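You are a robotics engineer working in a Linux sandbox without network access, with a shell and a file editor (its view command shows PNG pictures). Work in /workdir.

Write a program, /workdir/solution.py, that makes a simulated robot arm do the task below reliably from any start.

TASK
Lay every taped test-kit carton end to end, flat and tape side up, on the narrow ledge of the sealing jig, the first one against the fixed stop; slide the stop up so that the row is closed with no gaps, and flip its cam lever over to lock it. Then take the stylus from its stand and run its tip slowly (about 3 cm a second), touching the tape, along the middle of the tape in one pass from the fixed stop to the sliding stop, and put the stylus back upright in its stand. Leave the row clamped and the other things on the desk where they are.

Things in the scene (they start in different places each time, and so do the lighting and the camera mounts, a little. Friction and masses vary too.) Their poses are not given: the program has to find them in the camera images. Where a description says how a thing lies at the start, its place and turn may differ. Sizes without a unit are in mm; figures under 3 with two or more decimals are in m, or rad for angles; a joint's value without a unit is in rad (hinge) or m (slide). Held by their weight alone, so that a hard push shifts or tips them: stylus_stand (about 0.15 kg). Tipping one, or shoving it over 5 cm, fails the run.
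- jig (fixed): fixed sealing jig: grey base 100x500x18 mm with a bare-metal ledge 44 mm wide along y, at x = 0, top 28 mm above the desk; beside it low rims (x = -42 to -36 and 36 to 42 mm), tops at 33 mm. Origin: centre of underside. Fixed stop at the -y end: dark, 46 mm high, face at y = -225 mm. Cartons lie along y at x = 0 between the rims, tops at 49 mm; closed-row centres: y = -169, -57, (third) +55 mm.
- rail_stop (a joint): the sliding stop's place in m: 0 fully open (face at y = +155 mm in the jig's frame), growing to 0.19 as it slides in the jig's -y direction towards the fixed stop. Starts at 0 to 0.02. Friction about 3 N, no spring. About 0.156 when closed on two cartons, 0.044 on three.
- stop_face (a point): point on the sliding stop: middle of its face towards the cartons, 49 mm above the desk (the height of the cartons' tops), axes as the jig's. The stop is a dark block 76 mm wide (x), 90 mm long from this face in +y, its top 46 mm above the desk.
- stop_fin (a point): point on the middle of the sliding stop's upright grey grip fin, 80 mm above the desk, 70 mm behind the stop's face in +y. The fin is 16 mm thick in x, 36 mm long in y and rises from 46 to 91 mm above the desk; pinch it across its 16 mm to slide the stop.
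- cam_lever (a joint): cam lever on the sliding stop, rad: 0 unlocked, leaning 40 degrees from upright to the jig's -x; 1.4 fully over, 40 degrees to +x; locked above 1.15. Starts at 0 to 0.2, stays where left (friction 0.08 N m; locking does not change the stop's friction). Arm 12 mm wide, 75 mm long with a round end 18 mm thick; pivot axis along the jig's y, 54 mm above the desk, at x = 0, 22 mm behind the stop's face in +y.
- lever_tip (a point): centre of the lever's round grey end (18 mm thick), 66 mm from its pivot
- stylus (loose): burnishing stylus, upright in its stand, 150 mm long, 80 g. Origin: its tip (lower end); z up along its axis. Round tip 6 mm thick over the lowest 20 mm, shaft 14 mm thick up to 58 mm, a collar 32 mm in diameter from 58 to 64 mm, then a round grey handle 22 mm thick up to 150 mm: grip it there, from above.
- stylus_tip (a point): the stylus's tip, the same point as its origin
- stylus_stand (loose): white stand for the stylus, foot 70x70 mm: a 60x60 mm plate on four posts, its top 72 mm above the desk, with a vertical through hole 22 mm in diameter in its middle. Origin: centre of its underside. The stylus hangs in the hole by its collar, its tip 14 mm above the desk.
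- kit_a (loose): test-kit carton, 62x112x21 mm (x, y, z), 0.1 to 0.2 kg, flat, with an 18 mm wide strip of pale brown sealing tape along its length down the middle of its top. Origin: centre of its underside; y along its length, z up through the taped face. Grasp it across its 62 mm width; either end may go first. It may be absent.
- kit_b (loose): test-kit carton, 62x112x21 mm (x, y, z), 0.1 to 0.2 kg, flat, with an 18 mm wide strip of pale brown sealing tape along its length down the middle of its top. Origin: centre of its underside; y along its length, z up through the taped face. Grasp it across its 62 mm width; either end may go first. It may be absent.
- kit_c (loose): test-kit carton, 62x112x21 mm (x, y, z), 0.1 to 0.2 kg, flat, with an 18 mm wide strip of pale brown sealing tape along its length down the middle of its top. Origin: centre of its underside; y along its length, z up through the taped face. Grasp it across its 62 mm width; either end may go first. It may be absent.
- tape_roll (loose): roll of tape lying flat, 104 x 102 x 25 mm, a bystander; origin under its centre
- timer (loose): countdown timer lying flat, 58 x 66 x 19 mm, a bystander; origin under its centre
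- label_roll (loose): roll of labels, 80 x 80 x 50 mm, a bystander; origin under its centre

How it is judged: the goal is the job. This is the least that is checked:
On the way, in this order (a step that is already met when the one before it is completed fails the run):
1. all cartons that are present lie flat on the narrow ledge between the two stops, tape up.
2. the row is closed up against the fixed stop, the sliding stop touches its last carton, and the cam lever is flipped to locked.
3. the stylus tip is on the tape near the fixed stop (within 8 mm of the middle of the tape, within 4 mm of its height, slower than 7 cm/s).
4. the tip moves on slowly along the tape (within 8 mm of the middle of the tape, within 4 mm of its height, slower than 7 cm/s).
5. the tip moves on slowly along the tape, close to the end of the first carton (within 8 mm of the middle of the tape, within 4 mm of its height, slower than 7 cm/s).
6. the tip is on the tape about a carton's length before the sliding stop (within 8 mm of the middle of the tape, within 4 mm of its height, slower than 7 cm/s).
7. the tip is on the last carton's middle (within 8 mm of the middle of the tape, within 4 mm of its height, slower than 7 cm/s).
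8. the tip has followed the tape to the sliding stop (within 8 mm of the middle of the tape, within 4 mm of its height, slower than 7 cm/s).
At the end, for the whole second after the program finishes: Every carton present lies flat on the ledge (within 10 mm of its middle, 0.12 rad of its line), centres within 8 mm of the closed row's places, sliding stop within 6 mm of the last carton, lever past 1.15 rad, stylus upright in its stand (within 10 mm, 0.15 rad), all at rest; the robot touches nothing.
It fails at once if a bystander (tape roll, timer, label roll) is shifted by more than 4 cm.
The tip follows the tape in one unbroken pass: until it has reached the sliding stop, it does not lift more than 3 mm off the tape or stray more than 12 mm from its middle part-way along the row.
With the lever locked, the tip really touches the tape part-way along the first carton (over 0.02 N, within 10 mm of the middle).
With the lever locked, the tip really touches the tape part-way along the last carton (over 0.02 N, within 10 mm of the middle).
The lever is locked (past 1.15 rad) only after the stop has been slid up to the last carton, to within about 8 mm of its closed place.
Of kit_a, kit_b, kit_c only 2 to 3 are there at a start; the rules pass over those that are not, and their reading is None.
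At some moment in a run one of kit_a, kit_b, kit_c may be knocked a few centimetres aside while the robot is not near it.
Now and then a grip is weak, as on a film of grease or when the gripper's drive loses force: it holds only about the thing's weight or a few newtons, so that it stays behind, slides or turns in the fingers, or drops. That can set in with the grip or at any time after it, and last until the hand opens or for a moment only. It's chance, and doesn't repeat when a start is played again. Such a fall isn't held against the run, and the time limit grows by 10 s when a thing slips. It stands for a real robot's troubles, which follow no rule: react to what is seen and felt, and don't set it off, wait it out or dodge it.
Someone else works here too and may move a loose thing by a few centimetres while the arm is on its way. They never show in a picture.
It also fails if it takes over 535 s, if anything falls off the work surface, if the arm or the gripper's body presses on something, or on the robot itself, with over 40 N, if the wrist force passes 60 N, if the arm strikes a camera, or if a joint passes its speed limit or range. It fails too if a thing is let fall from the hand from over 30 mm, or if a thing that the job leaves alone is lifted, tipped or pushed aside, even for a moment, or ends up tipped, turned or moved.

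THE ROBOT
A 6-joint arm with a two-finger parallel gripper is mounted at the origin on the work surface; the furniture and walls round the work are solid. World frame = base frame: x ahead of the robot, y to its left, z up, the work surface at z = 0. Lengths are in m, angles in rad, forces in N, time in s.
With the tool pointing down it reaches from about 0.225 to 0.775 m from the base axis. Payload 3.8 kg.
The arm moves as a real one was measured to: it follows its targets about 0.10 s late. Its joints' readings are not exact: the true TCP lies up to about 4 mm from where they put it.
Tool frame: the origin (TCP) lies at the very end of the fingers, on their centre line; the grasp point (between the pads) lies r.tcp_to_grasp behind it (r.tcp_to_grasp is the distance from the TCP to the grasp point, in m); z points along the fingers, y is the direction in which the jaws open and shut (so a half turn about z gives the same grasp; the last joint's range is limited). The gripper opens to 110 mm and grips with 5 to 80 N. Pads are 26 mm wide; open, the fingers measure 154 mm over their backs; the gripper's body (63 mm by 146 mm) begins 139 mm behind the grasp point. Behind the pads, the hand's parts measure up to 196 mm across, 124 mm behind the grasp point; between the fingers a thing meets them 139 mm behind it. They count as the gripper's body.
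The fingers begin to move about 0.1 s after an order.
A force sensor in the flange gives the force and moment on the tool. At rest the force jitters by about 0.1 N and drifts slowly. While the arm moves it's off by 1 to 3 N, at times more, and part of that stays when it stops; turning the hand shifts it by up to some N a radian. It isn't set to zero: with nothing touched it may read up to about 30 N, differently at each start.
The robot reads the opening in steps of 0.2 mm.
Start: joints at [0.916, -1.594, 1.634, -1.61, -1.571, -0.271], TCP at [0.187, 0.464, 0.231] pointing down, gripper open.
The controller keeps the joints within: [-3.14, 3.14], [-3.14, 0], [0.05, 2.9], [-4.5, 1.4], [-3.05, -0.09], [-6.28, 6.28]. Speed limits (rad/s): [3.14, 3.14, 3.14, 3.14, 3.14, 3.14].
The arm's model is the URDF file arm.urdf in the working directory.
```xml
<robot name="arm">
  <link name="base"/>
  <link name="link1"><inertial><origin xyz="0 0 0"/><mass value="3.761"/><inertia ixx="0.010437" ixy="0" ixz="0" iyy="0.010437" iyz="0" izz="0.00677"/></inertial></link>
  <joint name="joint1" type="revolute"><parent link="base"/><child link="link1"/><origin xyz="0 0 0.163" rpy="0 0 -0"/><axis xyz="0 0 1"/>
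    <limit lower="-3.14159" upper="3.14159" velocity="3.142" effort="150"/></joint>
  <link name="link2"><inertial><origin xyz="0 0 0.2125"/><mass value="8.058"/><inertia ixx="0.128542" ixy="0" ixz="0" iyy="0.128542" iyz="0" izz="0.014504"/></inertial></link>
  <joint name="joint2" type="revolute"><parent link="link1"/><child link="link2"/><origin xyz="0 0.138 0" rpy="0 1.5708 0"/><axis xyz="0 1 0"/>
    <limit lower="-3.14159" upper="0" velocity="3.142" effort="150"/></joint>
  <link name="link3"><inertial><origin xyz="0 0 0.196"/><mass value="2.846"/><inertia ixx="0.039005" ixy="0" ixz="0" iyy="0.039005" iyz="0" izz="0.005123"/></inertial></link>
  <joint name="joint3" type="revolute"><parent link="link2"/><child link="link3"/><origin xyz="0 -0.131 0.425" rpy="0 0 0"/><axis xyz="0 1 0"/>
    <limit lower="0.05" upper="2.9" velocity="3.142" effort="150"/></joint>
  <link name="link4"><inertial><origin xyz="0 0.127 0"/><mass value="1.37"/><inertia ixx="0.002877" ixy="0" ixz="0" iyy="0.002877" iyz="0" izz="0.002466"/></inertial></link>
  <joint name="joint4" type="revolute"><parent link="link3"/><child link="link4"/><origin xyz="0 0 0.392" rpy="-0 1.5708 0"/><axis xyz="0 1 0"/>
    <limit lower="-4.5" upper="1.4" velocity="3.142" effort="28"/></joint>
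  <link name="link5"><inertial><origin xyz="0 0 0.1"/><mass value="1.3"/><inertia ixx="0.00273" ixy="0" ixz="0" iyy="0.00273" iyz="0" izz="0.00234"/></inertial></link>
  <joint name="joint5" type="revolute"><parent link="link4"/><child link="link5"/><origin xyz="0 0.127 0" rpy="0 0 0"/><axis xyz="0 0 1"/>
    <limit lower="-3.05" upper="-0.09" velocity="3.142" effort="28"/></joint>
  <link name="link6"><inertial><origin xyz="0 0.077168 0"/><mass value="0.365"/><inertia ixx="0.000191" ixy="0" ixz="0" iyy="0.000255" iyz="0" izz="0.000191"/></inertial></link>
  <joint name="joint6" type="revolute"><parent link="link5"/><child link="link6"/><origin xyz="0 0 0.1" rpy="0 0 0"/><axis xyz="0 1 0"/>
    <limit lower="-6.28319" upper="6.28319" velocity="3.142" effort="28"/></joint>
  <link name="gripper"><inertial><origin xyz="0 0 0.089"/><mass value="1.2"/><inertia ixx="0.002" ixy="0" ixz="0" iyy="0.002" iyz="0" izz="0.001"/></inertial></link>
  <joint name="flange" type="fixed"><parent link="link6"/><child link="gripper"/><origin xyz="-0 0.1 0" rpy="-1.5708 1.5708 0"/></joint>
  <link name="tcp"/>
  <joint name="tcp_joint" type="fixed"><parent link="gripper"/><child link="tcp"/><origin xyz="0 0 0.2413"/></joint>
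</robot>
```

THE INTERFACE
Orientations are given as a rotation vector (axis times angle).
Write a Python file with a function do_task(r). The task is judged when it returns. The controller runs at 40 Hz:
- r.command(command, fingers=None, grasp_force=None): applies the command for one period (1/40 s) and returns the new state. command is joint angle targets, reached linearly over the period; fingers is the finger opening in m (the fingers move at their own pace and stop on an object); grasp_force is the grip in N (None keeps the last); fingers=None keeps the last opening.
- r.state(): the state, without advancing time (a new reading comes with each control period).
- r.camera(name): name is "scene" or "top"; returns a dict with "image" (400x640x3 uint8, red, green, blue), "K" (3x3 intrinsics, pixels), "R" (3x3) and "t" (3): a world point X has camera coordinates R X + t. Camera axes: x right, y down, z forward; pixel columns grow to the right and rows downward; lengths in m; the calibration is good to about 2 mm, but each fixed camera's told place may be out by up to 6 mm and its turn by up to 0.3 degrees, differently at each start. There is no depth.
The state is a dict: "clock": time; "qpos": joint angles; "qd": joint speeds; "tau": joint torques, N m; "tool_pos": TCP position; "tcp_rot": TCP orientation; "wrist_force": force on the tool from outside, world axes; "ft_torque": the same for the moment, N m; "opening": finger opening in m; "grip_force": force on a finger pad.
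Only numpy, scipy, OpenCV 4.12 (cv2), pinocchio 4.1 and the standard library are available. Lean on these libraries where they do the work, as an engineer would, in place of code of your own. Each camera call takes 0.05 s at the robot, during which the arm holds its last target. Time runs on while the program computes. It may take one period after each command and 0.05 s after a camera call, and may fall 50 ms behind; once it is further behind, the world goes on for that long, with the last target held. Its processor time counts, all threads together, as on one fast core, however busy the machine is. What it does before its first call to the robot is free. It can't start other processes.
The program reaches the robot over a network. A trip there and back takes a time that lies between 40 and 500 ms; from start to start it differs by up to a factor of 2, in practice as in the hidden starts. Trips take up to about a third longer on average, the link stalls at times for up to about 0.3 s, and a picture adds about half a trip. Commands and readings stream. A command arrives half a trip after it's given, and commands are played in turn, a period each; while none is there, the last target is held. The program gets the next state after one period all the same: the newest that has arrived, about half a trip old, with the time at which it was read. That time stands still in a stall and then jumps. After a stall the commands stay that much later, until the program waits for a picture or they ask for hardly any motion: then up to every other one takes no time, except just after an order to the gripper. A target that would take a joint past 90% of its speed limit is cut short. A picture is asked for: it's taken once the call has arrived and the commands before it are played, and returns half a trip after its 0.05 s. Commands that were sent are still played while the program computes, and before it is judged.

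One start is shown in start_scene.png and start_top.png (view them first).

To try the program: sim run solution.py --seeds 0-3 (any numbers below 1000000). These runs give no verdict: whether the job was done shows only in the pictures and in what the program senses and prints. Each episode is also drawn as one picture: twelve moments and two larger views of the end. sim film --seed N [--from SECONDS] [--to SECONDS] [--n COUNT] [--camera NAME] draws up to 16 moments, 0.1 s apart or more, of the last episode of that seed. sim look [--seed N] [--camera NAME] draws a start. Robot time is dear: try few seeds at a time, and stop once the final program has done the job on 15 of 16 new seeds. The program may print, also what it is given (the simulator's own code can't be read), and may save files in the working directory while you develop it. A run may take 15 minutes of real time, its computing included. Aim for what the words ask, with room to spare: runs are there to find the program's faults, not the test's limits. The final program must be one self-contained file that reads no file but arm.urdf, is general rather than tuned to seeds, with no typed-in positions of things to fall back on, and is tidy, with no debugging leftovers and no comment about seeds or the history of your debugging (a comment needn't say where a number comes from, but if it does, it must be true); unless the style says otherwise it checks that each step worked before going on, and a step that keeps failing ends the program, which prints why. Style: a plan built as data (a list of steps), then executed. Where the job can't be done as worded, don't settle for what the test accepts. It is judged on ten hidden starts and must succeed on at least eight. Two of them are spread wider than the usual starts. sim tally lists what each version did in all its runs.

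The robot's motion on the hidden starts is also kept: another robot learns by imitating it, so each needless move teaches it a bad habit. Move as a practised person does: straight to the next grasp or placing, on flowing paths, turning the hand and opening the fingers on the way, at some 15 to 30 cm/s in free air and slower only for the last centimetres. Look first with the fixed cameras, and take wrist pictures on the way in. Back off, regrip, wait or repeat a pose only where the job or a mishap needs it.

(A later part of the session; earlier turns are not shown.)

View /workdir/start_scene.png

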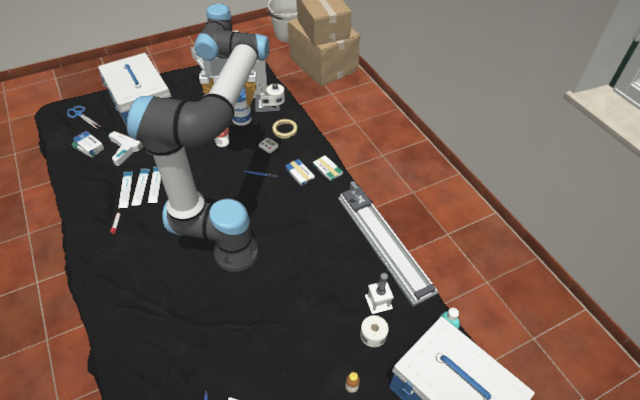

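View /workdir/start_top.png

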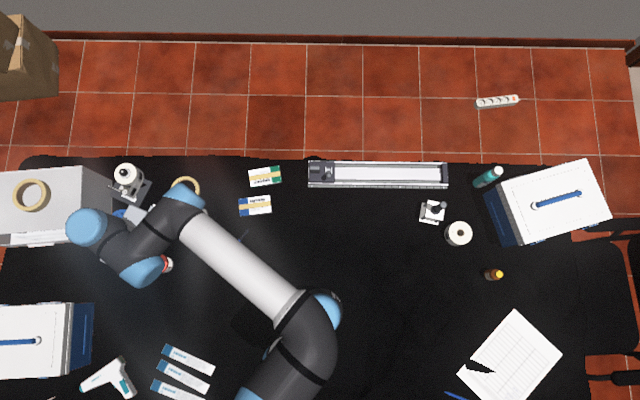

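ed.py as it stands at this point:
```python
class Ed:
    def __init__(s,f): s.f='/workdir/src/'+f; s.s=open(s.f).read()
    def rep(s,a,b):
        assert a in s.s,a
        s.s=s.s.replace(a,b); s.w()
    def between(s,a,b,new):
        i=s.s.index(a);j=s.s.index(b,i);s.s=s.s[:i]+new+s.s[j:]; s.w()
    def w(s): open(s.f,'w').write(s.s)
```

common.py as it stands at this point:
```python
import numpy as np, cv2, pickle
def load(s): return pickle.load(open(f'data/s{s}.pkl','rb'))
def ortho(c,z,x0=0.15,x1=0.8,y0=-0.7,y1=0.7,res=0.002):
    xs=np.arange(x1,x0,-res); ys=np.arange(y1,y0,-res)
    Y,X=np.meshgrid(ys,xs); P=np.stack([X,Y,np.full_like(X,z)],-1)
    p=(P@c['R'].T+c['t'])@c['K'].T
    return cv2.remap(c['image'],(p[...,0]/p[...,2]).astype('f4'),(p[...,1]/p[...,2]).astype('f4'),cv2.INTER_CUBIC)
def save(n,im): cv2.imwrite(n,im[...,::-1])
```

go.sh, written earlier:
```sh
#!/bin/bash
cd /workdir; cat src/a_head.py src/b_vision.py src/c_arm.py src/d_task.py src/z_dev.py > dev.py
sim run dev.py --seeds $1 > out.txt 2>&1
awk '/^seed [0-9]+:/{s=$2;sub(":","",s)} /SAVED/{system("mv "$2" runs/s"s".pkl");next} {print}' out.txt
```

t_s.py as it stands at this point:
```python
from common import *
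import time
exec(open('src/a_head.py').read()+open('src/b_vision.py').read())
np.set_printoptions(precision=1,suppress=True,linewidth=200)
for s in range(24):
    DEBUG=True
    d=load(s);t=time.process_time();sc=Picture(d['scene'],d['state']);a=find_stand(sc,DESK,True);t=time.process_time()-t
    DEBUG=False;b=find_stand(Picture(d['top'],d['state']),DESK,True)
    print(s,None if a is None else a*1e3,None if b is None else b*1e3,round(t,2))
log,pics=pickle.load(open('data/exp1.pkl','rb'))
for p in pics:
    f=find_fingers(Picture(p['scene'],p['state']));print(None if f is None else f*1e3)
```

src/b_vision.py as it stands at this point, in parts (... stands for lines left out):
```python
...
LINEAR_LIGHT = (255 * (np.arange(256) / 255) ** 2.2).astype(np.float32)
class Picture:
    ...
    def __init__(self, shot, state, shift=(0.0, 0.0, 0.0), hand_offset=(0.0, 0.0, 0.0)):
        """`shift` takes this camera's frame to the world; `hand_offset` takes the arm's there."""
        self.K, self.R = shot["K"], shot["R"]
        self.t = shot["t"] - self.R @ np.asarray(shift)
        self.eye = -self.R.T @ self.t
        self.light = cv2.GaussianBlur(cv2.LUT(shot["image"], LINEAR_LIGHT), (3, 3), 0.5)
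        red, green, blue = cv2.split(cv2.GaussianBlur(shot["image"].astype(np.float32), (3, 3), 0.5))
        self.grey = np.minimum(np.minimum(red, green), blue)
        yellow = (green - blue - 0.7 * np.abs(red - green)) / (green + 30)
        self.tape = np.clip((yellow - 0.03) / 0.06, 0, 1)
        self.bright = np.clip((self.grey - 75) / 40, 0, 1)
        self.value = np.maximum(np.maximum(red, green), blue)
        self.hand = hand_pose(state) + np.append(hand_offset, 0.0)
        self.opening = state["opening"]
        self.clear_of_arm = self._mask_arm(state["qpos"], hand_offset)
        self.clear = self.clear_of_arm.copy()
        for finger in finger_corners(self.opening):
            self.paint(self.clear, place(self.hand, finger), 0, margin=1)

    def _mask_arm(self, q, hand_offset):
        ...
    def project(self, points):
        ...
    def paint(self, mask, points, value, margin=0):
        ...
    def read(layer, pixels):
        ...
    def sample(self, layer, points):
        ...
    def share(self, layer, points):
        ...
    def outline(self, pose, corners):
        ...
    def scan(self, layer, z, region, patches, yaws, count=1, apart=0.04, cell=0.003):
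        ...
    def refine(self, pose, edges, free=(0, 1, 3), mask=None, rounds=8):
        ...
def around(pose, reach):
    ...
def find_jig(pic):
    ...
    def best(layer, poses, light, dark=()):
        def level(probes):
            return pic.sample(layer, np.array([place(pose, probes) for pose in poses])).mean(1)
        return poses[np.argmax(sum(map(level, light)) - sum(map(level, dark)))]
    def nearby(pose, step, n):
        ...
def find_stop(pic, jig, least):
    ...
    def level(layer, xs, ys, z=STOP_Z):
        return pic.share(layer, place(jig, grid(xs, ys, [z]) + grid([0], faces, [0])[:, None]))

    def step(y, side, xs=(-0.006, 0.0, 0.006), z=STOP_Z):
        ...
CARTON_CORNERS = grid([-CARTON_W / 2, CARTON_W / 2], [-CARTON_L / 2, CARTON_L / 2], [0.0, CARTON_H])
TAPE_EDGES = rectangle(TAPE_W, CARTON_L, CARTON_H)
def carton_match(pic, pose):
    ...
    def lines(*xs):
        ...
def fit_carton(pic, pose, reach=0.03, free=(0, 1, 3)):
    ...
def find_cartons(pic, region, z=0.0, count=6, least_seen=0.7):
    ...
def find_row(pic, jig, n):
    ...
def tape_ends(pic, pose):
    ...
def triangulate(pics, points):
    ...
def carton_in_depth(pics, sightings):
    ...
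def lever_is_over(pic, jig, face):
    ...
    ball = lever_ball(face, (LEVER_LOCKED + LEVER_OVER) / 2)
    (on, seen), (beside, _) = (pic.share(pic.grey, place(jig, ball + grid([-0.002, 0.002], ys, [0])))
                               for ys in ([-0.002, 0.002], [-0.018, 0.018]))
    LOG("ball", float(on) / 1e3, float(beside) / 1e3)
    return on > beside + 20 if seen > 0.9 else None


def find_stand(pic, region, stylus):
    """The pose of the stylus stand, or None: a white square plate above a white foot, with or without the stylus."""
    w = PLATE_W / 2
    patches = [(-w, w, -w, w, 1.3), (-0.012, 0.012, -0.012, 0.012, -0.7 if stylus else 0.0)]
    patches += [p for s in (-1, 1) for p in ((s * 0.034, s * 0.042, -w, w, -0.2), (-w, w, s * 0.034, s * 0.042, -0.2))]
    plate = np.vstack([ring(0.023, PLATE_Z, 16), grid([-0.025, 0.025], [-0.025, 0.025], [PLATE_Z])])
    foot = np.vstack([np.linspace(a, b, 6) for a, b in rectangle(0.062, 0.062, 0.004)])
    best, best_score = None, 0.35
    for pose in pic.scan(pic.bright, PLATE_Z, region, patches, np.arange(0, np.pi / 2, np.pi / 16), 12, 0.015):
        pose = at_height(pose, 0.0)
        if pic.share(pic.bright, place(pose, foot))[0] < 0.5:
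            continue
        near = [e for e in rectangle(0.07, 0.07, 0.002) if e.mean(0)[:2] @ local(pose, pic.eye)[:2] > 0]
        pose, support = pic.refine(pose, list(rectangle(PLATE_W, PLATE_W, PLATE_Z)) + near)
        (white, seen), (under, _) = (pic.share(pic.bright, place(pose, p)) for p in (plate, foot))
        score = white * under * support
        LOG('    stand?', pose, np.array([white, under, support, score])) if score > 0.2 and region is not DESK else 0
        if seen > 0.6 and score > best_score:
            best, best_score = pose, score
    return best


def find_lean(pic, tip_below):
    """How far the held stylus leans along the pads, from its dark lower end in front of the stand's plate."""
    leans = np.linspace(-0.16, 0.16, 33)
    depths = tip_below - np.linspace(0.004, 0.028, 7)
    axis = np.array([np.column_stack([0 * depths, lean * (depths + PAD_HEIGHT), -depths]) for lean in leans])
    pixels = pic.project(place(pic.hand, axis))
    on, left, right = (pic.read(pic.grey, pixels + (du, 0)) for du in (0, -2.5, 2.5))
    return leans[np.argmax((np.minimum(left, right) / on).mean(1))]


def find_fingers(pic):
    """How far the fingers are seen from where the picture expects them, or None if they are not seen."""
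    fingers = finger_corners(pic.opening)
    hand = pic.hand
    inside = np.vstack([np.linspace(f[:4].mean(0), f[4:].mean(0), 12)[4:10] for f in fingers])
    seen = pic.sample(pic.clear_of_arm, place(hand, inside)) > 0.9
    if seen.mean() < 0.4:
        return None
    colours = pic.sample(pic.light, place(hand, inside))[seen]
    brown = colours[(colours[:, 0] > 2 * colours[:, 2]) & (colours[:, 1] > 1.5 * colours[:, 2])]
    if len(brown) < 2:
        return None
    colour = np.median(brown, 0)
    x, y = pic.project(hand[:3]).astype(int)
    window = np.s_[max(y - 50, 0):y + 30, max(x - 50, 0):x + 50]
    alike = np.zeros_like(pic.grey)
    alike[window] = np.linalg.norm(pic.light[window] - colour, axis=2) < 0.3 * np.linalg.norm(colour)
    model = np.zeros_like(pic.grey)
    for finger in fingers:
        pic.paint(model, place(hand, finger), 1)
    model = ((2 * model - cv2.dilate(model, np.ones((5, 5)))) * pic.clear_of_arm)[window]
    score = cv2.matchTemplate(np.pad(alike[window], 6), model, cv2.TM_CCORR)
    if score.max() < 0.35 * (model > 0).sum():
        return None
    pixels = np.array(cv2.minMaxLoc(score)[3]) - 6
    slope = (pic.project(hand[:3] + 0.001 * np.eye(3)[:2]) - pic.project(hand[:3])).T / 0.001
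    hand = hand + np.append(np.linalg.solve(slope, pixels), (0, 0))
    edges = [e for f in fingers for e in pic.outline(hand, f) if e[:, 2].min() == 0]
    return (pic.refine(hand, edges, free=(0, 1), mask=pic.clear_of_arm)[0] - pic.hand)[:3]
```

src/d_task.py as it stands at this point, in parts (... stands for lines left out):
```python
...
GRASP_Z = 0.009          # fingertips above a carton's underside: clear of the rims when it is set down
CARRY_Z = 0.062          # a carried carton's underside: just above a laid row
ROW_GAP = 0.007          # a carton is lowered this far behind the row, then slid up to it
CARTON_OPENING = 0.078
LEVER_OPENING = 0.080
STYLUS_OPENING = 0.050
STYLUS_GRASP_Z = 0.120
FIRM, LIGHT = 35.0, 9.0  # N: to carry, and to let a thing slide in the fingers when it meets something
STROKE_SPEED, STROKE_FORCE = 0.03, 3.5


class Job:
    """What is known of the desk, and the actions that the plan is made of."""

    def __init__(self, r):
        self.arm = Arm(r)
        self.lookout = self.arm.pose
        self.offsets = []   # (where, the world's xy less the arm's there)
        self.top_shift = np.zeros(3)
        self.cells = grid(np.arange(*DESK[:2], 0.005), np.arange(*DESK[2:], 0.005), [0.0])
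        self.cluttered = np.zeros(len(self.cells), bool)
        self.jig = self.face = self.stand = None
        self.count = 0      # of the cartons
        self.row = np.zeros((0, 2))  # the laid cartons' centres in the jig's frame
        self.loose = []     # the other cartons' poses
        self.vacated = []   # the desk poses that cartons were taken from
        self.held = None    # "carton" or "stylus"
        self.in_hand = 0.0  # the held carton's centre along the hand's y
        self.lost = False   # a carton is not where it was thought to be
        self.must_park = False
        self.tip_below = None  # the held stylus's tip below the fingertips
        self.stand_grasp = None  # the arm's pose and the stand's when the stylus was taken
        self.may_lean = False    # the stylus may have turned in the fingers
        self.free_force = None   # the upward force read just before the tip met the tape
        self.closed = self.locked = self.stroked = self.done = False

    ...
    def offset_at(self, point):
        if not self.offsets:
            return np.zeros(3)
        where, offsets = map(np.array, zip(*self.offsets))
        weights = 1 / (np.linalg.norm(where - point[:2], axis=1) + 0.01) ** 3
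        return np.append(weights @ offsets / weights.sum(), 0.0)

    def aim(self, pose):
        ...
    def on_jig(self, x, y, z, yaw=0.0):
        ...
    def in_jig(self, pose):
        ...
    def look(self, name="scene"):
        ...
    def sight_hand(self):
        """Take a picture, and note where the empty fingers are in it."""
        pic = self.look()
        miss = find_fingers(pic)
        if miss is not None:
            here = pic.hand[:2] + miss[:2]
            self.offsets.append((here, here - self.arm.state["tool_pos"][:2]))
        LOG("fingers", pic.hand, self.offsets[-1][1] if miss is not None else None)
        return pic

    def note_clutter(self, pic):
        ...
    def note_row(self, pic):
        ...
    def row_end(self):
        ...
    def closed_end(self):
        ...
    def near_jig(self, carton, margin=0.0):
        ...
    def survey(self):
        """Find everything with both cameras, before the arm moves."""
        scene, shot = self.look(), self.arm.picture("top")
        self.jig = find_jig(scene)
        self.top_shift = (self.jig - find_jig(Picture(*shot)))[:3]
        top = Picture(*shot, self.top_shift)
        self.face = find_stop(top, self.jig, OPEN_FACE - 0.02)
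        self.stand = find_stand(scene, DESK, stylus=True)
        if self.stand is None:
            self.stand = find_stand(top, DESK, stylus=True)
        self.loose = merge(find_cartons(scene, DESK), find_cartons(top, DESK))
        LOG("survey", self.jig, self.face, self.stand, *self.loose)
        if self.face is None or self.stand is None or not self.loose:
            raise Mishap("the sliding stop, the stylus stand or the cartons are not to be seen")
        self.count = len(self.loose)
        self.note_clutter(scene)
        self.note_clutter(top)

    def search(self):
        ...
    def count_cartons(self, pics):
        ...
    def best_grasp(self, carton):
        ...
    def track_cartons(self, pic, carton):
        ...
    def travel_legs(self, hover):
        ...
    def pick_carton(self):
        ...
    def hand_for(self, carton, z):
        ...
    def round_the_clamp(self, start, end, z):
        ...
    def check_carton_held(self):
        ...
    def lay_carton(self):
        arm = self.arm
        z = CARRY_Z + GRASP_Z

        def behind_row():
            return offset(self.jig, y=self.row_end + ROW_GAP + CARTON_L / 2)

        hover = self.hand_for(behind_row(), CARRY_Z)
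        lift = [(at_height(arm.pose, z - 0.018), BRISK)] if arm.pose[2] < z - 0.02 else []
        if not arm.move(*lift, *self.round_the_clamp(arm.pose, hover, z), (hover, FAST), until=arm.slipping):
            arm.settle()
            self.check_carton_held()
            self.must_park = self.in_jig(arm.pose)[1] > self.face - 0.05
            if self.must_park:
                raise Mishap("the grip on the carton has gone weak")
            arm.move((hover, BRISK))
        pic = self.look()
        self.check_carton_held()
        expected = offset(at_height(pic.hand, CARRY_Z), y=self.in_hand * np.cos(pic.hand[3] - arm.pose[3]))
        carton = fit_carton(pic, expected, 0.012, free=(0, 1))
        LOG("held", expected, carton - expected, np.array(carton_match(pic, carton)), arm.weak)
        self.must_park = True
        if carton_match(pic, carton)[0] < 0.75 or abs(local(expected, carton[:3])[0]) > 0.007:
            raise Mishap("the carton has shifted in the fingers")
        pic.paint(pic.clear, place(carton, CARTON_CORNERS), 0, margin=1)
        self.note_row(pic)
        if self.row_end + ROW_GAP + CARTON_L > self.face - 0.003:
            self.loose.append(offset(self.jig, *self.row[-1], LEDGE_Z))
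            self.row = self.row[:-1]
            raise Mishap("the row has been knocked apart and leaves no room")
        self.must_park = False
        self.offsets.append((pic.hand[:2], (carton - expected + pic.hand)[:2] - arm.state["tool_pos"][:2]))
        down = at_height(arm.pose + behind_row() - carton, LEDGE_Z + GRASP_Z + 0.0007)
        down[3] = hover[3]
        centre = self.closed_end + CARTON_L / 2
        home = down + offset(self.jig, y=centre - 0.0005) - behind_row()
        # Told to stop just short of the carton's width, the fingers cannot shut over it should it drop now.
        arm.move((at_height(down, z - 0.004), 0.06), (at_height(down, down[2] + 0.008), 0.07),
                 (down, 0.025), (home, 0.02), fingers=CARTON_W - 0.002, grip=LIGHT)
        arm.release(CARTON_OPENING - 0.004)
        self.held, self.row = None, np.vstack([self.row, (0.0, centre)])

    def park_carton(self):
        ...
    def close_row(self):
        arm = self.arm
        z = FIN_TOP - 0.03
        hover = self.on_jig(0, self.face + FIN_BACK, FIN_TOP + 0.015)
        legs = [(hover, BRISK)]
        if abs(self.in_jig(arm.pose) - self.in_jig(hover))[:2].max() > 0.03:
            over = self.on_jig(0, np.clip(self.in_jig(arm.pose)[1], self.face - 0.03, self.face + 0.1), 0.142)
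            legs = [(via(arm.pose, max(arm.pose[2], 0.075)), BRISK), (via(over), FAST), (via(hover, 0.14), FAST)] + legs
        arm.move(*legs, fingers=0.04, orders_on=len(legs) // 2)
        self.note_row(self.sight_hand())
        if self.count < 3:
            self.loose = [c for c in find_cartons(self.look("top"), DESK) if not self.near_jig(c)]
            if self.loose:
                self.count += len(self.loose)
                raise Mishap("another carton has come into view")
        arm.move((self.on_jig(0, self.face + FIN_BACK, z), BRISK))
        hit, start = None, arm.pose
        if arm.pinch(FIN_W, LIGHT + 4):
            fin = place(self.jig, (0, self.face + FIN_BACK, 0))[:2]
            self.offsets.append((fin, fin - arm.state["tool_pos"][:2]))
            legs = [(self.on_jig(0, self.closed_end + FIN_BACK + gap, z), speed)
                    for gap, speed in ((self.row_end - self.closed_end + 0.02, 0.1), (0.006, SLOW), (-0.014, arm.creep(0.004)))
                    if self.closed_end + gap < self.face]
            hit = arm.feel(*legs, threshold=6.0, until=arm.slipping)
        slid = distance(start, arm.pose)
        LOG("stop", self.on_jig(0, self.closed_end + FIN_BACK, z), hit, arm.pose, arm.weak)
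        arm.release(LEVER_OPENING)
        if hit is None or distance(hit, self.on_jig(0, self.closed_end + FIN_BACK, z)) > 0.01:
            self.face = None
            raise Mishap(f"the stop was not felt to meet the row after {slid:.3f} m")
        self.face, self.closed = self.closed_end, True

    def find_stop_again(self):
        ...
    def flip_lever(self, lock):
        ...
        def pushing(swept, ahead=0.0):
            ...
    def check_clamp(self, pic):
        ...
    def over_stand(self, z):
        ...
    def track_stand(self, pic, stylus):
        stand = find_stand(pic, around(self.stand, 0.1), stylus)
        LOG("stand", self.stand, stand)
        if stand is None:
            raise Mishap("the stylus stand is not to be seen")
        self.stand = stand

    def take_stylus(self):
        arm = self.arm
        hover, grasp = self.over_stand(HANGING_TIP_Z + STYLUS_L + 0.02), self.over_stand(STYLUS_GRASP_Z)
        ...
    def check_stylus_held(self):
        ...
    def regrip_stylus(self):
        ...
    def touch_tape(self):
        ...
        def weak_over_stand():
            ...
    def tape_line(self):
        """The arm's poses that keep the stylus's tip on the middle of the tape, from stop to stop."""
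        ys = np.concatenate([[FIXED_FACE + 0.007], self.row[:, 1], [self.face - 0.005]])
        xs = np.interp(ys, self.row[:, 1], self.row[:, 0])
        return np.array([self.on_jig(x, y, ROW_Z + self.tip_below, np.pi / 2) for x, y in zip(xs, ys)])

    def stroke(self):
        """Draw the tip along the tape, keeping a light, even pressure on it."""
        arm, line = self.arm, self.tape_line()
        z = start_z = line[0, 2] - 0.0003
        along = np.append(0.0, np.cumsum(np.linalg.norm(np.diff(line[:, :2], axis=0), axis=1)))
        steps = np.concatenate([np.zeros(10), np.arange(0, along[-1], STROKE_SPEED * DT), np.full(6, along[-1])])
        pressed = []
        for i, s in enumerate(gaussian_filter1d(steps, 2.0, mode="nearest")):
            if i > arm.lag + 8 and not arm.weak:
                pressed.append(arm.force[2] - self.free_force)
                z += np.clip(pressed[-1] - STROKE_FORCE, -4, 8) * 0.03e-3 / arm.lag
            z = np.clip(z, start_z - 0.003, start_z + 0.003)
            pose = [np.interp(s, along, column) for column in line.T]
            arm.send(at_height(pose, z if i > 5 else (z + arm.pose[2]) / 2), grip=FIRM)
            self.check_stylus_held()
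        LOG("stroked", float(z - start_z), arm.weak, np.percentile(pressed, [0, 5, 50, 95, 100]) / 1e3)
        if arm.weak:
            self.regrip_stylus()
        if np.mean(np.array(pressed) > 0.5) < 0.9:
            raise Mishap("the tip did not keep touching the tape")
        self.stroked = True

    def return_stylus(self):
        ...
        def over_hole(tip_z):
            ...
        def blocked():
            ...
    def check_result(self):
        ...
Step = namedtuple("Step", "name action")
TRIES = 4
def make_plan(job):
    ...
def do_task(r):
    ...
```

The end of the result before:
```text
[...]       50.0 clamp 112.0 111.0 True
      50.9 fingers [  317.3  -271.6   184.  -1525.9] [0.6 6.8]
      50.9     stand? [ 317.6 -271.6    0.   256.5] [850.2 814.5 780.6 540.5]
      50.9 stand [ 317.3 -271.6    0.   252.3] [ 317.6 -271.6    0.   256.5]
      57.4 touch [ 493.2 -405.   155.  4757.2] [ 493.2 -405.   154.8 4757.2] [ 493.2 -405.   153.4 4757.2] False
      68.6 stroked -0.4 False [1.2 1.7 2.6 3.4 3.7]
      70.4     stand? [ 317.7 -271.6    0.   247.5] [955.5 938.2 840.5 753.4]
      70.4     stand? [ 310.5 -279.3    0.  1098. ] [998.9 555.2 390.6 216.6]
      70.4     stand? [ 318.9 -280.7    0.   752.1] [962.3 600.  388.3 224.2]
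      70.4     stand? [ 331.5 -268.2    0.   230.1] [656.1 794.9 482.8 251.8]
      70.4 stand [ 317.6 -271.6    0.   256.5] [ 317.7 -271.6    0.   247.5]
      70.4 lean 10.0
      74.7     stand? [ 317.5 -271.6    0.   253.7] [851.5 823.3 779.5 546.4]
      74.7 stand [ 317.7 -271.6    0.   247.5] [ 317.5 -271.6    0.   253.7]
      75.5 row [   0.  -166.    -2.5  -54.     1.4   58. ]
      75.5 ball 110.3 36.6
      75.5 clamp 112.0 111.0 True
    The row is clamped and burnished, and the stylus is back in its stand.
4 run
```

```bash
cd /workdir; python - <<'E'
from ed import Ed
v=Ed('b_vision.py');t=Ed('d_task.py')
v.rep("(self.grey - 75) / 40","(self.grey - 70) / 30")
v.rep("def find_stand(pic, region, stylus):","def find_stand(pic, jig, region, stylus):")
v.rep('''    best, best_score = None, 0.35
    for pose in pic.scan(pic.bright, PLATE_Z''','''    white = pic.bright.copy()
    pic.paint(white, place(jig, grid([-0.03, 0.05], [-0.25, 0.25], [RIM_Z, ROW_Z])), 0)
    best, best_score = None, 0.35
    for pose in pic.scan(white, PLATE_Z''')
v.rep("if pic.share(pic.bright, place(pose, foot))[0] < 0.5:","if pic.share(pic.bright, place(pose, foot))[0] < 0.5 or (np.abs(local(jig, pose[:3])[:2]) < (0.07, 0.27)).all():")
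v.rep("(white, seen), (under, _)","(top, seen), (under, _)");v.rep("score = white * under","score = top * under")
v.rep("        LOG('    stand?', pose, np.array([white, under, support, score])) if score > 0.2 and region is not DESK else 0\n","")
v.rep("            best, best_score = pose, score\n","            best, best_score = pose, score\n    LOG('    stand score', float(best_score))\n")
v.between("def find_lean","def find_fingers",'''def darker_than_beside(pic, points, pixels_aside):
    """How many times brighter the picture is on both sides of some upright lines of points than on them."""
    pixels = pic.project(points)
    on, left, right = (pic.read(pic.grey, pixels + (du, 0)) for du in (0, -pixels_aside, pixels_aside))
    return (np.minimum(left, right) / (on + 1)).mean(-1)


def stylus_in_stand(pic, stand):
    """Whether the dark handle rises from the middle of the stand's plate."""
    axes = grid([-0.003, 0.0, 0.003], [-0.003, 0.0, 0.003], np.linspace(0.078, 0.092, 5)).reshape(9, 5, 3)
    LOG("    handle", float(darker_than_beside(pic, place(stand, axes), 5.5).max()))
    return darker_than_beside(pic, place(stand, axes), 5.5).max() > 1.25


def find_lean(pic, tip_below):
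    """How far the held stylus leans along the pads, from its dark lower end in front of the stand's plate."""
    leans = np.linspace(-0.16, 0.16, 33)
    depths = tip_below - np.linspace(0.004, 0.028, 7)
    axes = np.array([np.column_stack([0 * depths, lean * (depths + PAD_HEIGHT), -depths]) for lean in leans])
    return leans[darker_than_beside(pic, place(pic.hand, axes), 2.5).argmax()]


''')
t.rep("find_stand(scene, DESK","find_stand(scene, self.jig, DESK");t.rep("find_stand(top, DESK","find_stand(top, self.jig, DESK");t.rep("find_stand(pic, around","find_stand(pic, self.jig, around")
t.rep('''        self.stand = stand

''','''        self.stand = stand
        if stylus and not stylus_in_stand(pic, stand):
            raise Mishap("the stylus is not in its stand")

''')
t.between("        if not self.offsets:","    def aim(",'''        """The world's coordinates less the arm's near a point, from the nearest measurements."""
        shift = np.zeros(3)
        for axis, measured in enumerate(self.offsets):
            if measured:
                where, values = map(np.array, zip(*measured))
                shift[axis] = np.average(values, weights=(np.linalg.norm(where - point[:2], axis=1) + 0.01) ** -3)
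        return shift

    def note_hand(self, point, axes):
        """The hand is now at a world point, as measured along the given axes."""
        for axis in axes:
            self.offsets[axis].append((point[:2], point[axis] - self.arm.state["tool_pos"][axis]))

''')
t.rep("self.offsets = []   # (where, the world's xy less the arm's there)","self.offsets = [], []  # for x and for y: (where, the world's coordinate less the arm's there)")
t.between("            here = pic.hand[:2] + miss","        return pic\n",'''            self.note_hand(pic.hand[:3] + miss, axes=(0, 1))
        LOG("fingers", pic.hand, self.offset_at(pic.hand) if miss is not None else None)
''')
t.rep('self.offsets.append((pic.hand[:2], (carton - expected + pic.hand)[:2] - arm.state["tool_pos"][:2]))','self.note_hand(pic.hand + carton - expected, axes=(0,))')
t.between("            fin = place(self.jig","            legs = [(self.on_jig(0, self.closed_end + FIN","            self.note_hand(place(self.jig, (0, self.face + FIN_BACK, 0)), axes=(0,))\n")
t.rep("fit_carton(pic, expected, 0.012,","fit_carton(pic, expected, 0.015,")
t.rep("[[FIXED_FACE + 0.007], self.row","[[max(self.row[0, 1] - CARTON_L / 2, FIXED_FACE) + 0.007], self.row")
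t.rep("STROKE_SPEED, STROKE_FORCE = 0.03, 3.5","STROKE_SPEED = 0.03\nSTROKE_FORCE = 3.0, 6.0  # N: wide enough for the force sensor's error while the arm moves")
t.rep("z += np.clip(pressed[-1] - STROKE_FORCE, -4, 8) * 0.03e-3 / arm.lag","z += (pressed[-1] - np.clip(pressed[-1], *STROKE_FORCE)) * 4e-5 / max(arm.lag, 12)")
t.rep("line[0, 2] - 0.0003","line[0, 2] - 0.0005")
E
cat > t_s.py <<'E'
from common import *
import glob
exec(open('src/a_head.py').read()+open('src/b_vision.py').read())
np.set_printoptions(precision=1,suppress=True,linewidth=200)
def LOG(*a):print('%.2f'%a[1],end=' ')
for s in range(24):
    d=load(s);sc=Picture(d['scene'],d['state']);j=find_jig(sc);a=find_stand(sc,j,DESK,True);stylus_in_stand(sc,a);print(s,j*1e3,a*1e3,(find_jig(Picture(d['top'],d['state']))-j)*1e3)
for s in (0,2,4,5,6,7,8,9):
    P=pickle.load(open(f'runs/s{s}.pkl','rb'))['pics'];sc=Picture(*P[0][1:3]);j=find_jig(sc);a=find_stand(sc,j,DESK,True)
    for i,st in((-3,False),(-2,True)):
        p=Picture(*P[i][1:3]);b=find_stand(p,j,around(a,.1),st);stylus_in_stand(p,b);print((b-a)[:2]*1e3,end=' ')
    print()
E
python t_s.py
```

```text
0.71 2.80 0 [ 473.7 -150.2    0.    13.7] [ 269.7 -322.6    0.  1406.3] [ 5.7 -2.2  0.  -4.4]
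0.61 1.79 1 [ 480.3 -145.9    0.    69.4] [ 307.3 -352.5    0.   -53.6] [-8.   9.3  0.   0.7]
0.67 3.38 2 [ 471.  -179.1    0.   -65.9] [ 326.7 -396.8    0.  1303.5] [ 7.7 -6.5  0.  -1.8]
0.74 3.14 3 [ 469.4 -194.4    0.    16.2] [ 341.2 -290.2    0.  1365.5] [ 1.6 -0.7  0.  -0.5]
0.76 2.98 4 [ 477.8 -174.4    0.   -62.7] [ 345.2 -321.7    0.  1376.1] [-0.2  2.2  0.  -9.4]
0.71 3.40 5 [ 481.  -158.6    0.   -30.3] [ 308.6 -366.4    0.  1310.5] [ 0.1  3.6  0.  -8.7]
0.68 2.66 6 [ 481.9 -181.2    0.   -18.7] [ 361.7 -357.9    0.  1473.8] [-1.2 -5.9  0.   1.4]
0.57 3.61 7 [ 475.8 -150.9    0.   -45.6] [ 286.5 -310.2    0.   191.3] [7.1 1.4 0.  2.8]
0.67 2.74 8 [ 482.2 -148.9    0.    46.2] [ 367.5 -317.     0.   -77.2] [-8.6  0.7  0.  -0.3]
0.59 3.58 9 [ 484.1 -181.1    0.    44.8] [ 317.3 -271.6    0.   252.5] [ 6.7 -4.6  0.  -1.7]
0.71 2.27 10 [ 490.9 -187.3    0.   -59.9] [ 317.3 -366.1    0.   200.9] [-6.4 -0.   0.   0.3]
0.66 3.22 11 [ 460.7 -179.6    0.   -72.8] [ 303.3 -339.     0.  1350.7] [ 2.1  4.9  0.  -1.6]
0.72 4.12 12 [ 474.8 -153.8    0.   -51.7] [ 325.7 -281.     0.  1340.8] [-2.3 10.4  0.  -3.9]
0.73 3.29 13 [ 484.5 -154.7    0.   -39.5] [ 348.6 -267.5    0.  1265.4] [ 3.9  3.1  0.  -0.2]
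0.71 2.46 14 [ 483.3 -175.3    0.    59. ] [ 297.7 -299.2    0.   137.2] [-1.7  1.8  0.   4.2]
0.60 3.17 15 [ 482.7 -157.9    0.   -77.8] [ 279.3 -344.2    0.  1481.9] [-2.4  8.   0.   6.8]
0.57 3.20 16 [ 482.7 -175.     0.   -28.6] [ 311.1 -304.8    0.   210.7] [-6.5 -8.1  0.   6.2]
0.61 3.27 17 [ 482.9 -191.6    0.   -18.4] [ 308.4 -300.3    0.    71. ] [-5.  -0.2  0.  -0.8]
0.66 2.50 18 [ 479.9 -164.1    0.   -70.7] [ 340.2 -308.9    0.    42.3] [-4.5 10.2  0.   3.1]
0.63 3.29 19 [ 464.  -150.8    0.   -66.6] [ 329.  -293.7    0.    31.1] [14.9 12.   0.  -1.1]
0.35 
Traceback (most recent call last):
  File "/workdir/t_s.py", line 7, in <module>
    d=load(s);sc=Picture(d['scene'],d['state']);j=find_jig(sc);a=find_stand(sc,j,DESK,True);stylus_in_stand(sc,a);print(s,j*1e3,a*1e3,(find_jig(Picture(d['top'],d['state']))-j)*1e3)
                                                                                            ~~~~~~~~~~~~~~~^^^^^^
  File "<string>", line 462, in stylus_in_stand
  File "<string>", line 52, in place
TypeError: 'NoneType' object is not subscriptable
```

```bash
cd /workdir; python - <<'E'
from ed import Ed
v=Ed('b_vision.py')
v.rep("white = pic.bright.copy()","white = (pic.bright + np.clip((pic.grey - 110) / 80, 0, 1)) / 2")
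v.rep("np.pi / 16), 12, 0.015)","np.pi / 16), 24, 0.015)")
E
python t_s.py | cut -c1-100 | tail -16
```

```text
0.71 2.27 10 [ 490.9 -187.3    0.   -59.9] [ 317.3 -366.1    0.   200.9] [-6.4 -0.   0.   0.3]
0.66 3.22 11 [ 460.7 -179.6    0.   -72.8] [ 303.3 -339.     0.  1350.7] [ 2.1  4.9  0.  -1.6]
0.73 4.12 12 [ 474.8 -153.8    0.   -51.7] [ 325.7 -281.     0.  1340.8] [-2.3 10.4  0.  -3.9]
0.73 3.29 13 [ 484.5 -154.7    0.   -39.5] [ 348.6 -267.5    0.  1265.2] [ 3.9  3.1  0.  -0.2]
0.71 2.46 14 [ 483.3 -175.3    0.    59. ] [ 297.7 -299.2    0.   137.2] [-1.7  1.8  0.   4.2]
0.60 3.17 15 [ 482.7 -157.9    0.   -77.8] [ 279.3 -344.2    0.  1481.9] [-2.4  8.   0.   6.8]
0.57 3.20 16 [ 482.7 -175.     0.   -28.6] [ 311.1 -304.8    0.   210.7] [-6.5 -8.1  0.   6.2]
0.61 3.27 17 [ 482.9 -191.6    0.   -18.4] [ 308.4 -300.3    0.    71. ] [-5.  -0.2  0.  -0.8]
0.66 2.50 18 [ 479.9 -164.1    0.   -70.7] [ 340.2 -308.9    0.    42.4] [-4.5 10.2  0.   3.1]
0.63 3.29 19 [ 464.  -150.8    0.   -66.6] [ 329.  -293.7    0.    31.1] [14.9 12.   0.  -1.1]
0.75 1.92 20 [ 476.7 -173.5    0.     0.7] [ 314.4 -303.5    0.   282.6] [ -5.3 -10.5   0.   10.3]
0.68 2.98 21 [ 488.9 -162.     0.   -67.2] [ 351.  -269.3    0.  1335. ] [ 0.3 -0.1  0.  -1.7]
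0.64 2.88 22 [ 466.  -194.6    0.    21.9] [ 315.4 -299.1    0.   199.8] [ 7.6 -0.7  0.  -0.8]
0.63 2.52 23 [ 480.9 -165.4    0.   -64.1] [ 350.3 -315.6    0.  1401. ] [-0.3 -4.4  0.  -1.6]
0.71 0.65 1.14 [ 0.1 -0.1] 0.53 1.63 [0.2 0.3] 
0.67 
Traceback (most recent call last):
  File "/workdir/t_s.py", line 11, in <module>
    p=Picture(*P[i][1:3]);b=find_stand(p,j,around(a,.1),st);stylus_in_stand(p,b);print((b-a)[:2]*1e3,end=' ')
               ~^^^
IndexError: list index out of range
```

```bash
cd /workdir; sed -i 's/(0,2,4,5,6,7,8,9)/(0,4,5,6,7,8,9)/' t_s.py; python t_s.py | tail -7; ./go.sh 10-17 | grep -v 'fingers \[\|hover \[\|ball\|handle\|stand score\| survey'
```

```text
0.71 0.65 1.14 [ 0.1 -0.1] 0.53 1.63 [0.2 0.3] 
0.76 0.80 1.63 [0.5 0.3] 0.67 2.15 [0.7 0.3] 
0.71 0.78 1.79 [-0.1 -0.1] 0.62 2.53 [-0.1 -0.1] 
0.68 0.81 1.37 [ 0.2 -0.1] 0.63 2.73 [0.1 0.1] 
0.56 0.65 1.42 [-0.2 -0.3] 0.51 2.47 [-0.   0.1] 
0.67 0.70 1.26 [-0.2 -0.6] 0.58 1.63 [-0.  -0.2] 
0.59 0.79 1.81 [ 0.4 -0.1] 0.58 3.62 [ 0.1 -0. ] 
seed 10: ran (51.9 s, 0.66 s of it while the program computed)
  peaks (forces smoothed over 0.04 s; joint_speed as a share of its limit): {'wrist_N': 20.0, 'joint_speed': 0.57}; upsets: ['kit_b knocked at 25.3 s']
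  printed:
       9.1 held [ 481.2 -348.9   62.  3081.7] [ -4.6 -10.4   0.    0. ] [1000.   672.3] False
      15.3 row [   0.1 -168. ]
      21.2 held [ 487.9 -236.1   62.  3081.7] [ 0.3 -7.9  0.   0. ] [1000.   739.7] False
      21.2 row [   0.2 -167. ]
      25.9 row [   0.3 -168.     5.5  -56. ]
      31.8 stop [ 489.1  -98.4   61.  3081.7] [ 489.   -99.6   60.8 3081.7] [ 488.7 -104.6   61.  3081.7] False
      36.2 lever [ 559.4 -152.    96.5 3081.7] None [ 571.4 -152.8  102.3 3081.7]
    36.2 s, lock the lever: the lever was not felt to reach its end stop
      40.9 lever [ 559.4 -152.    96.5 3081.7] None [ 571.4 -152.8  102.3 3081.7]
    40.9 s, lock the lever: the lever was not felt to reach its end stop
      45.6 lever [ 559.4 -152.    96.5 3081.7] None [ 571.4 -152.8  102.3 3081.7]
    45.6 s, lock the lever: the lever was not felt to reach its end stop
      50.3 lever [ 559.4 -152.    96.5 3081.7] None [ 571.4 -152.8  102.3 3081.7]
    50.3 s, lock the lever: the lever was not felt to reach its end stop
    Giving up: 'lock the lever' has failed 4 times.
seed 11: ran (77.07 s, 0.62 s of it while the program computed)
  peaks (forces smoothed over 0.04 s; joint_speed as a share of its limit): {'wrist_N': 20.83, 'joint_speed': 0.24}; upsets: ['kit_c knocked at 25.8 s']
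  printed:
       9.8 held [ 448.8 -341.1   62.   -72.7] [-0.6 -8.3  0.   0. ] [922.3 742.2] False
      15.8 row [  -0.7 -163. ]
      21.6 held [ 457.4 -223.4   62.   -72.7] [ -0.6 -11.2   0.    0. ] [911.  784.6] False
      21.6 row [  -0.5 -163. ]
      27.8 row [   5.4 -161.     0.4  -49. ]
      33.6 held [ 465.7 -109.8   62.   -72.7] [0.9 0.  0.  0. ] [988.5 720.1] False
      33.6 row [   5.4 -161.     0.7  -49. ]
      38.3 row [   5.  -165.     0.1  -53.    -0.3   59. ]
      43.3 stop [482.4   6.9  61.  -72.7] [482.2   5.8  60.9 -72.7] [481.9   0.5  61.  -72.7] False
      47.1 lever [552.  -46.5  96.5 -72.7] [554.  -46.6 101.8 -72.7] [560.6 -47.1 102.3 -72.7]
      49.4 row [   3.4 -168.    -2.5  -56.    -2.2   56. ]
      49.4 clamp 111.0 111.0 True
      50.2 stand [ 303.3 -339.     0.  1350.6] [ 303.3 -338.9    0.  1356. ]
      56.4 touch [  456.7  -391.8   155.  -1643.5] [  456.7  -391.8   154.6 -1643.5] [  456.7  -391.8   153.1 -1643.5] False
      67.6 stroked -0.2 False [2.  2.3 2.9 3.5 3.7]
      69.6 stand [ 303.3 -338.9    0.  1356. ] [ 303.3 -339.2    0.  1353. ]
      69.6 lean -10.0
      73.9 stand [ 303.3 -339.2    0.  1353. ] [ 303.3 -339.     0.  1350.1]
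      74.7 row [   4.1 -168.    -2.5  -56.    -2.2   56. ]
      74.7 clamp 111.0 111.0 True
    The row is clamped and burnished, and the stylus is back in its stand.
seed 12: ran (77.62 s, 0.68 s of it while the program computed)
  peaks (forces smoothed over 0.04 s; joint_speed as a share of its limit): {'wrist_N': 22.52, 'joint_speed': 0.56}; upsets: ['kit_a knocked at 16.7 s']
  printed:
       9.9 held [ 466.3 -315.5   62.  3089.9] [-2.5  0.2  0.   0. ] [999.5 608. ] False
      15.8 row [   0.2 -168. ]
      21.7 held [ 472.2 -202.6   62.  3089.9] [ 0.1 -2.5  0.   0. ] [1000.   717.6] False
      21.7 row [   4.4 -166. ]
      27.4 row [   4.4 -168.     0.2  -56. ]
      33.1 held [ 478.   -90.8   62.  3089.9] [-0.5 -2.2  0.   0. ] [999.1 706.6] False
      33.1 row [   4.3 -167.     0.2  -55. ]
      37.7 row [   4.4 -167.     0.2  -55.     1.    57. ]
      43.0 stop [ 480.3   34.1   61.  3089.9] [ 480.    33.4   60.9 3089.9] [ 480.    28.    61.  3089.9] False
      46.9 lever [ 551.4  -18.2   96.5 3089.9] [ 553.1  -18.2  101.8 3089.9] [ 559.9  -18.7  102.3 3089.9]
      49.2 row [   0.  -168.    -0.1  -56.     0.8   56. ]
      49.2 clamp 110.0 111.0 True
      50.1 stand [ 325.7 -281.     0.  1340.6] [ 325.9 -280.8    0.  1340.6]
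      56.7 touch [ 460.2 -365.4  155.  4660.7] [ 460.3 -365.4  154.7 4660.7] [ 460.2 -365.4  153.3 4660.7] False
      67.9 stroked -0.2 False [1.6 1.9 2.8 3.5 3.9]
      69.8 stand [ 325.9 -280.8    0.  1340.6] [ 325.8 -281.2    0.  1341.5]
      69.8 lean -10.0
      74.3 stand [ 325.8 -281.2    0.  1341.5] [ 325.9 -281.     0.  1341.4]
      75.1 row [   0.  -168.    -0.2  -56.     0.8   56. ]
      75.1 clamp 110.0 111.0 True
    The row is clamped and burnished, and the stylus is back in its stand.
seed 13: ran (60.77 s, 0.65 s of it while the program computed)
  peaks (forces smoothed over 0.04 s; joint_speed as a share of its limit): {'wrist_N': 21.14, 'joint_speed': 0.49}; upsets: ['kit_a was moved 32 mm at 2.5 s', 'kit_a knocked at 53.8 s']
  printed:
       9.0 held [ 478.  -316.5   62.  3102.1] [-1.5 -1.6  0.   0. ] [999.7 607.1] False
      14.7 row [  -0. -167.]
      20.2 held [ 482.5 -202.6   62.  3102. ] [ 1.1 -1.5  0.   0. ] [998.8 694.2] False
      20.2 row [   0. -166.]
      24.9 row [  -0.3 -167.    -0.3  -55. ]
      31.2 stop [ 484.6  -84.5   61.  3102.1] [ 484.6  -84.8   60.9 3102.1] [ 484.4  -89.1   61.  3102.1] False
      34.9 lever [ 556.1 -135.5   96.5 3102.1] [ 558.6 -135.5  101.8 3102.1] [ 563.9 -135.8  102.3 3102.1]
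      37.0 row [   0.  -169.     0.2  -56. ]
      37.0 clamp -1.0 -1.0 True
      37.6 stand [ 348.6 -267.6    0.  1265.1] [ 348.2 -267.7    0.  1264. ]
      40.2 touch [ 474.1 -372.   155.  1531.3] None [ 347.2 -267.2  133.2 1531.3] True
    40.2 s, set the tip on the tape: the grip on the stylus has gone weak
      45.1 touch [ 474.1 -372.   155.  1531.3] [ 474.1 -372.   155.2 1531.3] [ 474.1 -372.   153.7 1531.3] False
      52.6 stroked -0.2 False [2.  2.3 2.8 3.3 3.6]
      54.0 stand [ 348.2 -267.7    0.  1264. ] [ 348.2 -267.8    0.  1263.3]
      54.0 lean 0.0
      58.1 stand [ 348.2 -267.8    0.  1263.3] [ 348.3 -267.6    0.  1263.8]
      58.7 row [   0.  -169.     0.4  -56. ]
      58.7 clamp -1.0 -1.0 True
    The row is clamped and burnished, and the stylus is back in its stand.
seed 14: ran (71.43 s, 0.65 s of it while the program computed)
  peaks (forces smoothed over 0.04 s; joint_speed as a share of its limit): {'wrist_N': 22.54, 'joint_speed': 0.25}; upsets: ['kit_c knocked at 58.7 s']
  printed:
       9.1 held [ 492.9 -337.    62.    59.4] [-1.5 -7.8  0.   0. ] [999.6 618.3] False
      14.9 row [   1. -166.]
      20.5 held [ 486.  -222.2   62.    59.3] [ 0.1 -7.9  0.   0. ] [999.7 667.4] False
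      20.5 row [   1.1 -166. ]
      26.0 row [   0.6 -167.     0.7  -55. ]
      31.4 held [ 479.4 -111.4   62.    59.4] [0.8 3.  0.  0. ] [996.4 597.1] False
      31.4 row [   0.6 -167.     0.7  -55. ]
      35.6 row [   0.3 -167.    -0.5  -55.    -0.2   57. ]
      39.7 stop [470.4  -3.9  61.   59.4] [471.   -5.8  61.   59.4] [470.8 -10.8  61.   59.4] False
      43.1 lever [546.6 -47.8  96.5  59.4] [549.8 -47.5 101.8  59.4] [556.2 -47.2 102.3  59.4]
      45.5 row [   0.1 -170.    -0.6  -58.    -1.2   54. ]
      45.5 clamp 111.0 111.0 True
      46.1 stand [ 297.7 -299.2    0.   137.2] [ 297.5 -299.3    0.   130.1]
      51.7 touch [  494.9  -400.9   155.  -1511.4] [  494.9  -400.9   154.7 -1511.4] [  494.9  -400.9   153.3 -1511.4] False
      62.9 stroked -0.1 False [2.1 2.5 3.1 3.8 4.4]
      64.8 stand [ 297.5 -299.3    0.   130.1] [ 297.4 -299.3    0.   139.8]
      64.8 lean 20.0
      68.8 stand [ 297.4 -299.3    0.   139.8] [ 297.5 -299.3    0.   133. ]
      69.4 row [   0.  -170.    -0.6  -58.    -1.1   54. ]
      69.4 clamp 111.0 111.0 True
    The row is clamped and burnished, and the stylus is back in its stand.
seed 15: ran (63.76 s, 0.62 s of it while the program computed)
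  peaks (forces smoothed over 0.04 s; joint_speed as a share of its limit): {'wrist_N': 31.0, 'joint_speed': 0.26}; upsets: ['kit_c knocked at 39.7 s']
  printed:
       9.4 held [ 470.  -319.3   62.  3063.7] [-4.  -2.9  0.   0. ] [999.9 604.9] False
      15.1 row [   0.7 -168. ]
      20.6 held [ 478.8 -206.7   62.  3063.8] [ 0.7 -3.4  0.   0. ] [1000.   693.1] False
      20.6 row [   0.7 -167. ]
      26.2 row [   0.7 -167.     0.1  -55. ]
      31.8 held [ 487.5  -94.    62.  3063.8] [ 0.7 -4.4  0.   0. ] [999.7 755.7] False
      31.8 row [   0.7 -166.     0.1  -54. ]
      36.2 row [   0.7 -167.     0.1  -55.     1.5   57. ]
      38.2 stop [ 475.2   24.2   61.  3063.8] None [ 476.7   63.1   61.  3063.8] False
    38.4 s, close the row: the stop was not felt to meet the row after 0.000 m
      40.4 face 153.0
      42.6 row [   0.7 -168.     0.5  -56.     4.3   56. ]
      44.8 stop [ 490.7   46.9   61.  3063.8] None [ 481.2   71.8   61.  3063.8] False
    44.9 s, close the row: the stop was not felt to meet the row after 0.000 m
      46.9 face 153.0
      49.1 row [   0.7 -168.     0.5  -56.     4.3   56. ]
      55.2 stop [ 490.5   44.2   61.  3063.8] None [ 489.1   29.3   61.  3063.8] False
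    55.3 s, close the row: the stop was not felt to meet the row after 0.040 m
      57.4 face 112.0
      59.8 row [   0.7 -167.     0.5  -55.     4.3   57. ]
      61.9 stop [ 485.7   38.6   61.  3063.8] None [ 485.7   39.6   61.  3063.8] False
    62.1 s, close the row: the stop was not felt to meet the row after 0.000 m
    Giving up: 'close the row' has failed 4 times.
seed 16: ran (75.18 s, 0.59 s of it while the program computed)
  peaks (forces smoothed over 0.04 s; joint_speed as a share of its limit): {'wrist_N': 22.02, 'joint_speed': 0.54}; upsets: ['kit_a was moved 20 mm at 3.0 s']
  printed:
       9.8 held [ 478.  -336.8   62.  3113. ] [-2.6 -2.3  0.   0. ] [997.9 610.2] False
      15.7 row [   0.5 -168. ]
      21.6 held [ 481.2 -223.8   62.  3113. ] [ 0.8 -1.4  0.   0. ] [999.6 679.7] False
      21.6 row [   0.4 -167. ]
      27.5 row [   0.5 -168.     0.4  -56. ]
      33.4 held [ 484.4 -111.9   62.  3113. ] [ 0.9 -3.9  0.   0. ] [997.2 713.6] False
      33.4 row [   0.6 -167.     0.3  -55. ]
      37.9 row [   0.5 -168.     0.4  -56.     0.    56. ]
      42.5 stop [ 481.3    3.    61.  3113. ] [ 481.     3.7   60.9 3113. ] [ 481.2   -1.3   61.  3113. ] False
      46.3 lever [ 553.8  -47.3   96.5 3113. ] [ 555.3  -47.3  101.8 3113. ] [ 561.9  -47.5  102.3 3113. ]
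      48.6 row [   1.  -167.     0.2  -55.    -1.1   57. ]
      48.6 clamp 111.0 111.0 True
      49.4 stand [ 311.1 -304.8    0.   210.7] [ 311.3 -304.7    0.   218.6]
      54.7 touch [ 473.6 -394.7  155.  4683.8] [ 473.7 -394.7  157.2 4683.8] [ 473.6 -394.7  155.7 4683.8] False
      65.9 stroked -0.3 False [1.3 1.8 2.7 3.3 3.7]
      67.8 stand [ 311.3 -304.7    0.   218.6] [ 311.2 -304.9    0.   226.9]
      67.8 lean 10.0
      72.0 stand [ 311.2 -304.9    0.   226.9] [ 311.6 -304.7    0.   209.5]
      72.8 row [   1.  -167.     0.2  -55.    -1.1   57. ]
      72.8 clamp 111.0 111.0 True
    The row is clamped and burnished, and the stylus is back in its stand.
seed 17: ran (82.5 s, 0.61 s of it while the program computed)
  peaks (forces smoothed over 0.04 s; joint_speed as a share of its limit): {'wrist_N': 24.51, 'joint_speed': 0.55}; upsets: ['kit_b knocked at 46.3 s']
  printed:
       9.3 held [ 479.8 -353.4   62.  3123.1] [-0.1 -1.4  0.   0. ] [999.5 607.1] False
      15.0 row [  -0.1 -168. ]
      21.5 held [ 481.9 -240.5   62.  3123.2] [-0.2 -1.6  0.   0. ] [999.5 625. ] True
      21.5 row [  -0.3 -167. ]
      27.3 row [  -0.1 -168.     0.7  -56. ]
    31.2 s, lay carton 3: the grip on the carton has gone weak
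      36.9 row [  -0.1 -168.     0.6  -56. ]
      42.5 held [ 484.  -128.5   62.  3123.2] [ 0.  -4.1  0.   0. ] [999.9 723.2] False
      42.5 row [  -0.2 -167.     0.6  -55. ]
      46.8 row [  -0.2 -168.    -4.5  -56.     0.4   56. ]
      50.9 stop [ 485.5  -14.1   61.  3123.2] [ 485.3  -15.2   60.9 3123.2] [ 485.3  -20.4   61.  3123.2] False
      54.3 lever [ 558.1  -63.6   96.5 3123.2] [ 560.7  -63.6  101.7 3123.2] [ 567.3  -63.8  102.3 3123.2]
      56.6 row [  -1.6 -169.    -6.4  -57.    -0.2   55. ]
      56.6 clamp 110.0 111.0 True
      57.1 stand [ 308.4 -300.3    0.    71. ] [ 308.8 -300.2    0.    63.3]
      62.7 touch [ 476.4 -413.4  155.  4694. ] [ 476.4 -413.4  154.6 4694. ] [ 476.4 -413.4  153.1 4694. ] False
      74.0 stroked -0.1 False [2.3 2.6 3.1 3.7 4.3]
      75.8 stand [ 308.8 -300.2    0.    63.3] [ 308.6 -300.4    0.    66.2]
      75.8 lean 0.0
      79.9 stand [ 308.6 -300.4    0.    66.2] [ 308.4 -300.2    0.    68.3]
      80.4 row [  -1.5 -169.    -6.4  -57.    -0.2   55. ]
      80.4 clamp 111.0 111.0 True
    The row is clamped and burnished, and the stylus is back in its stand.
8 run
```

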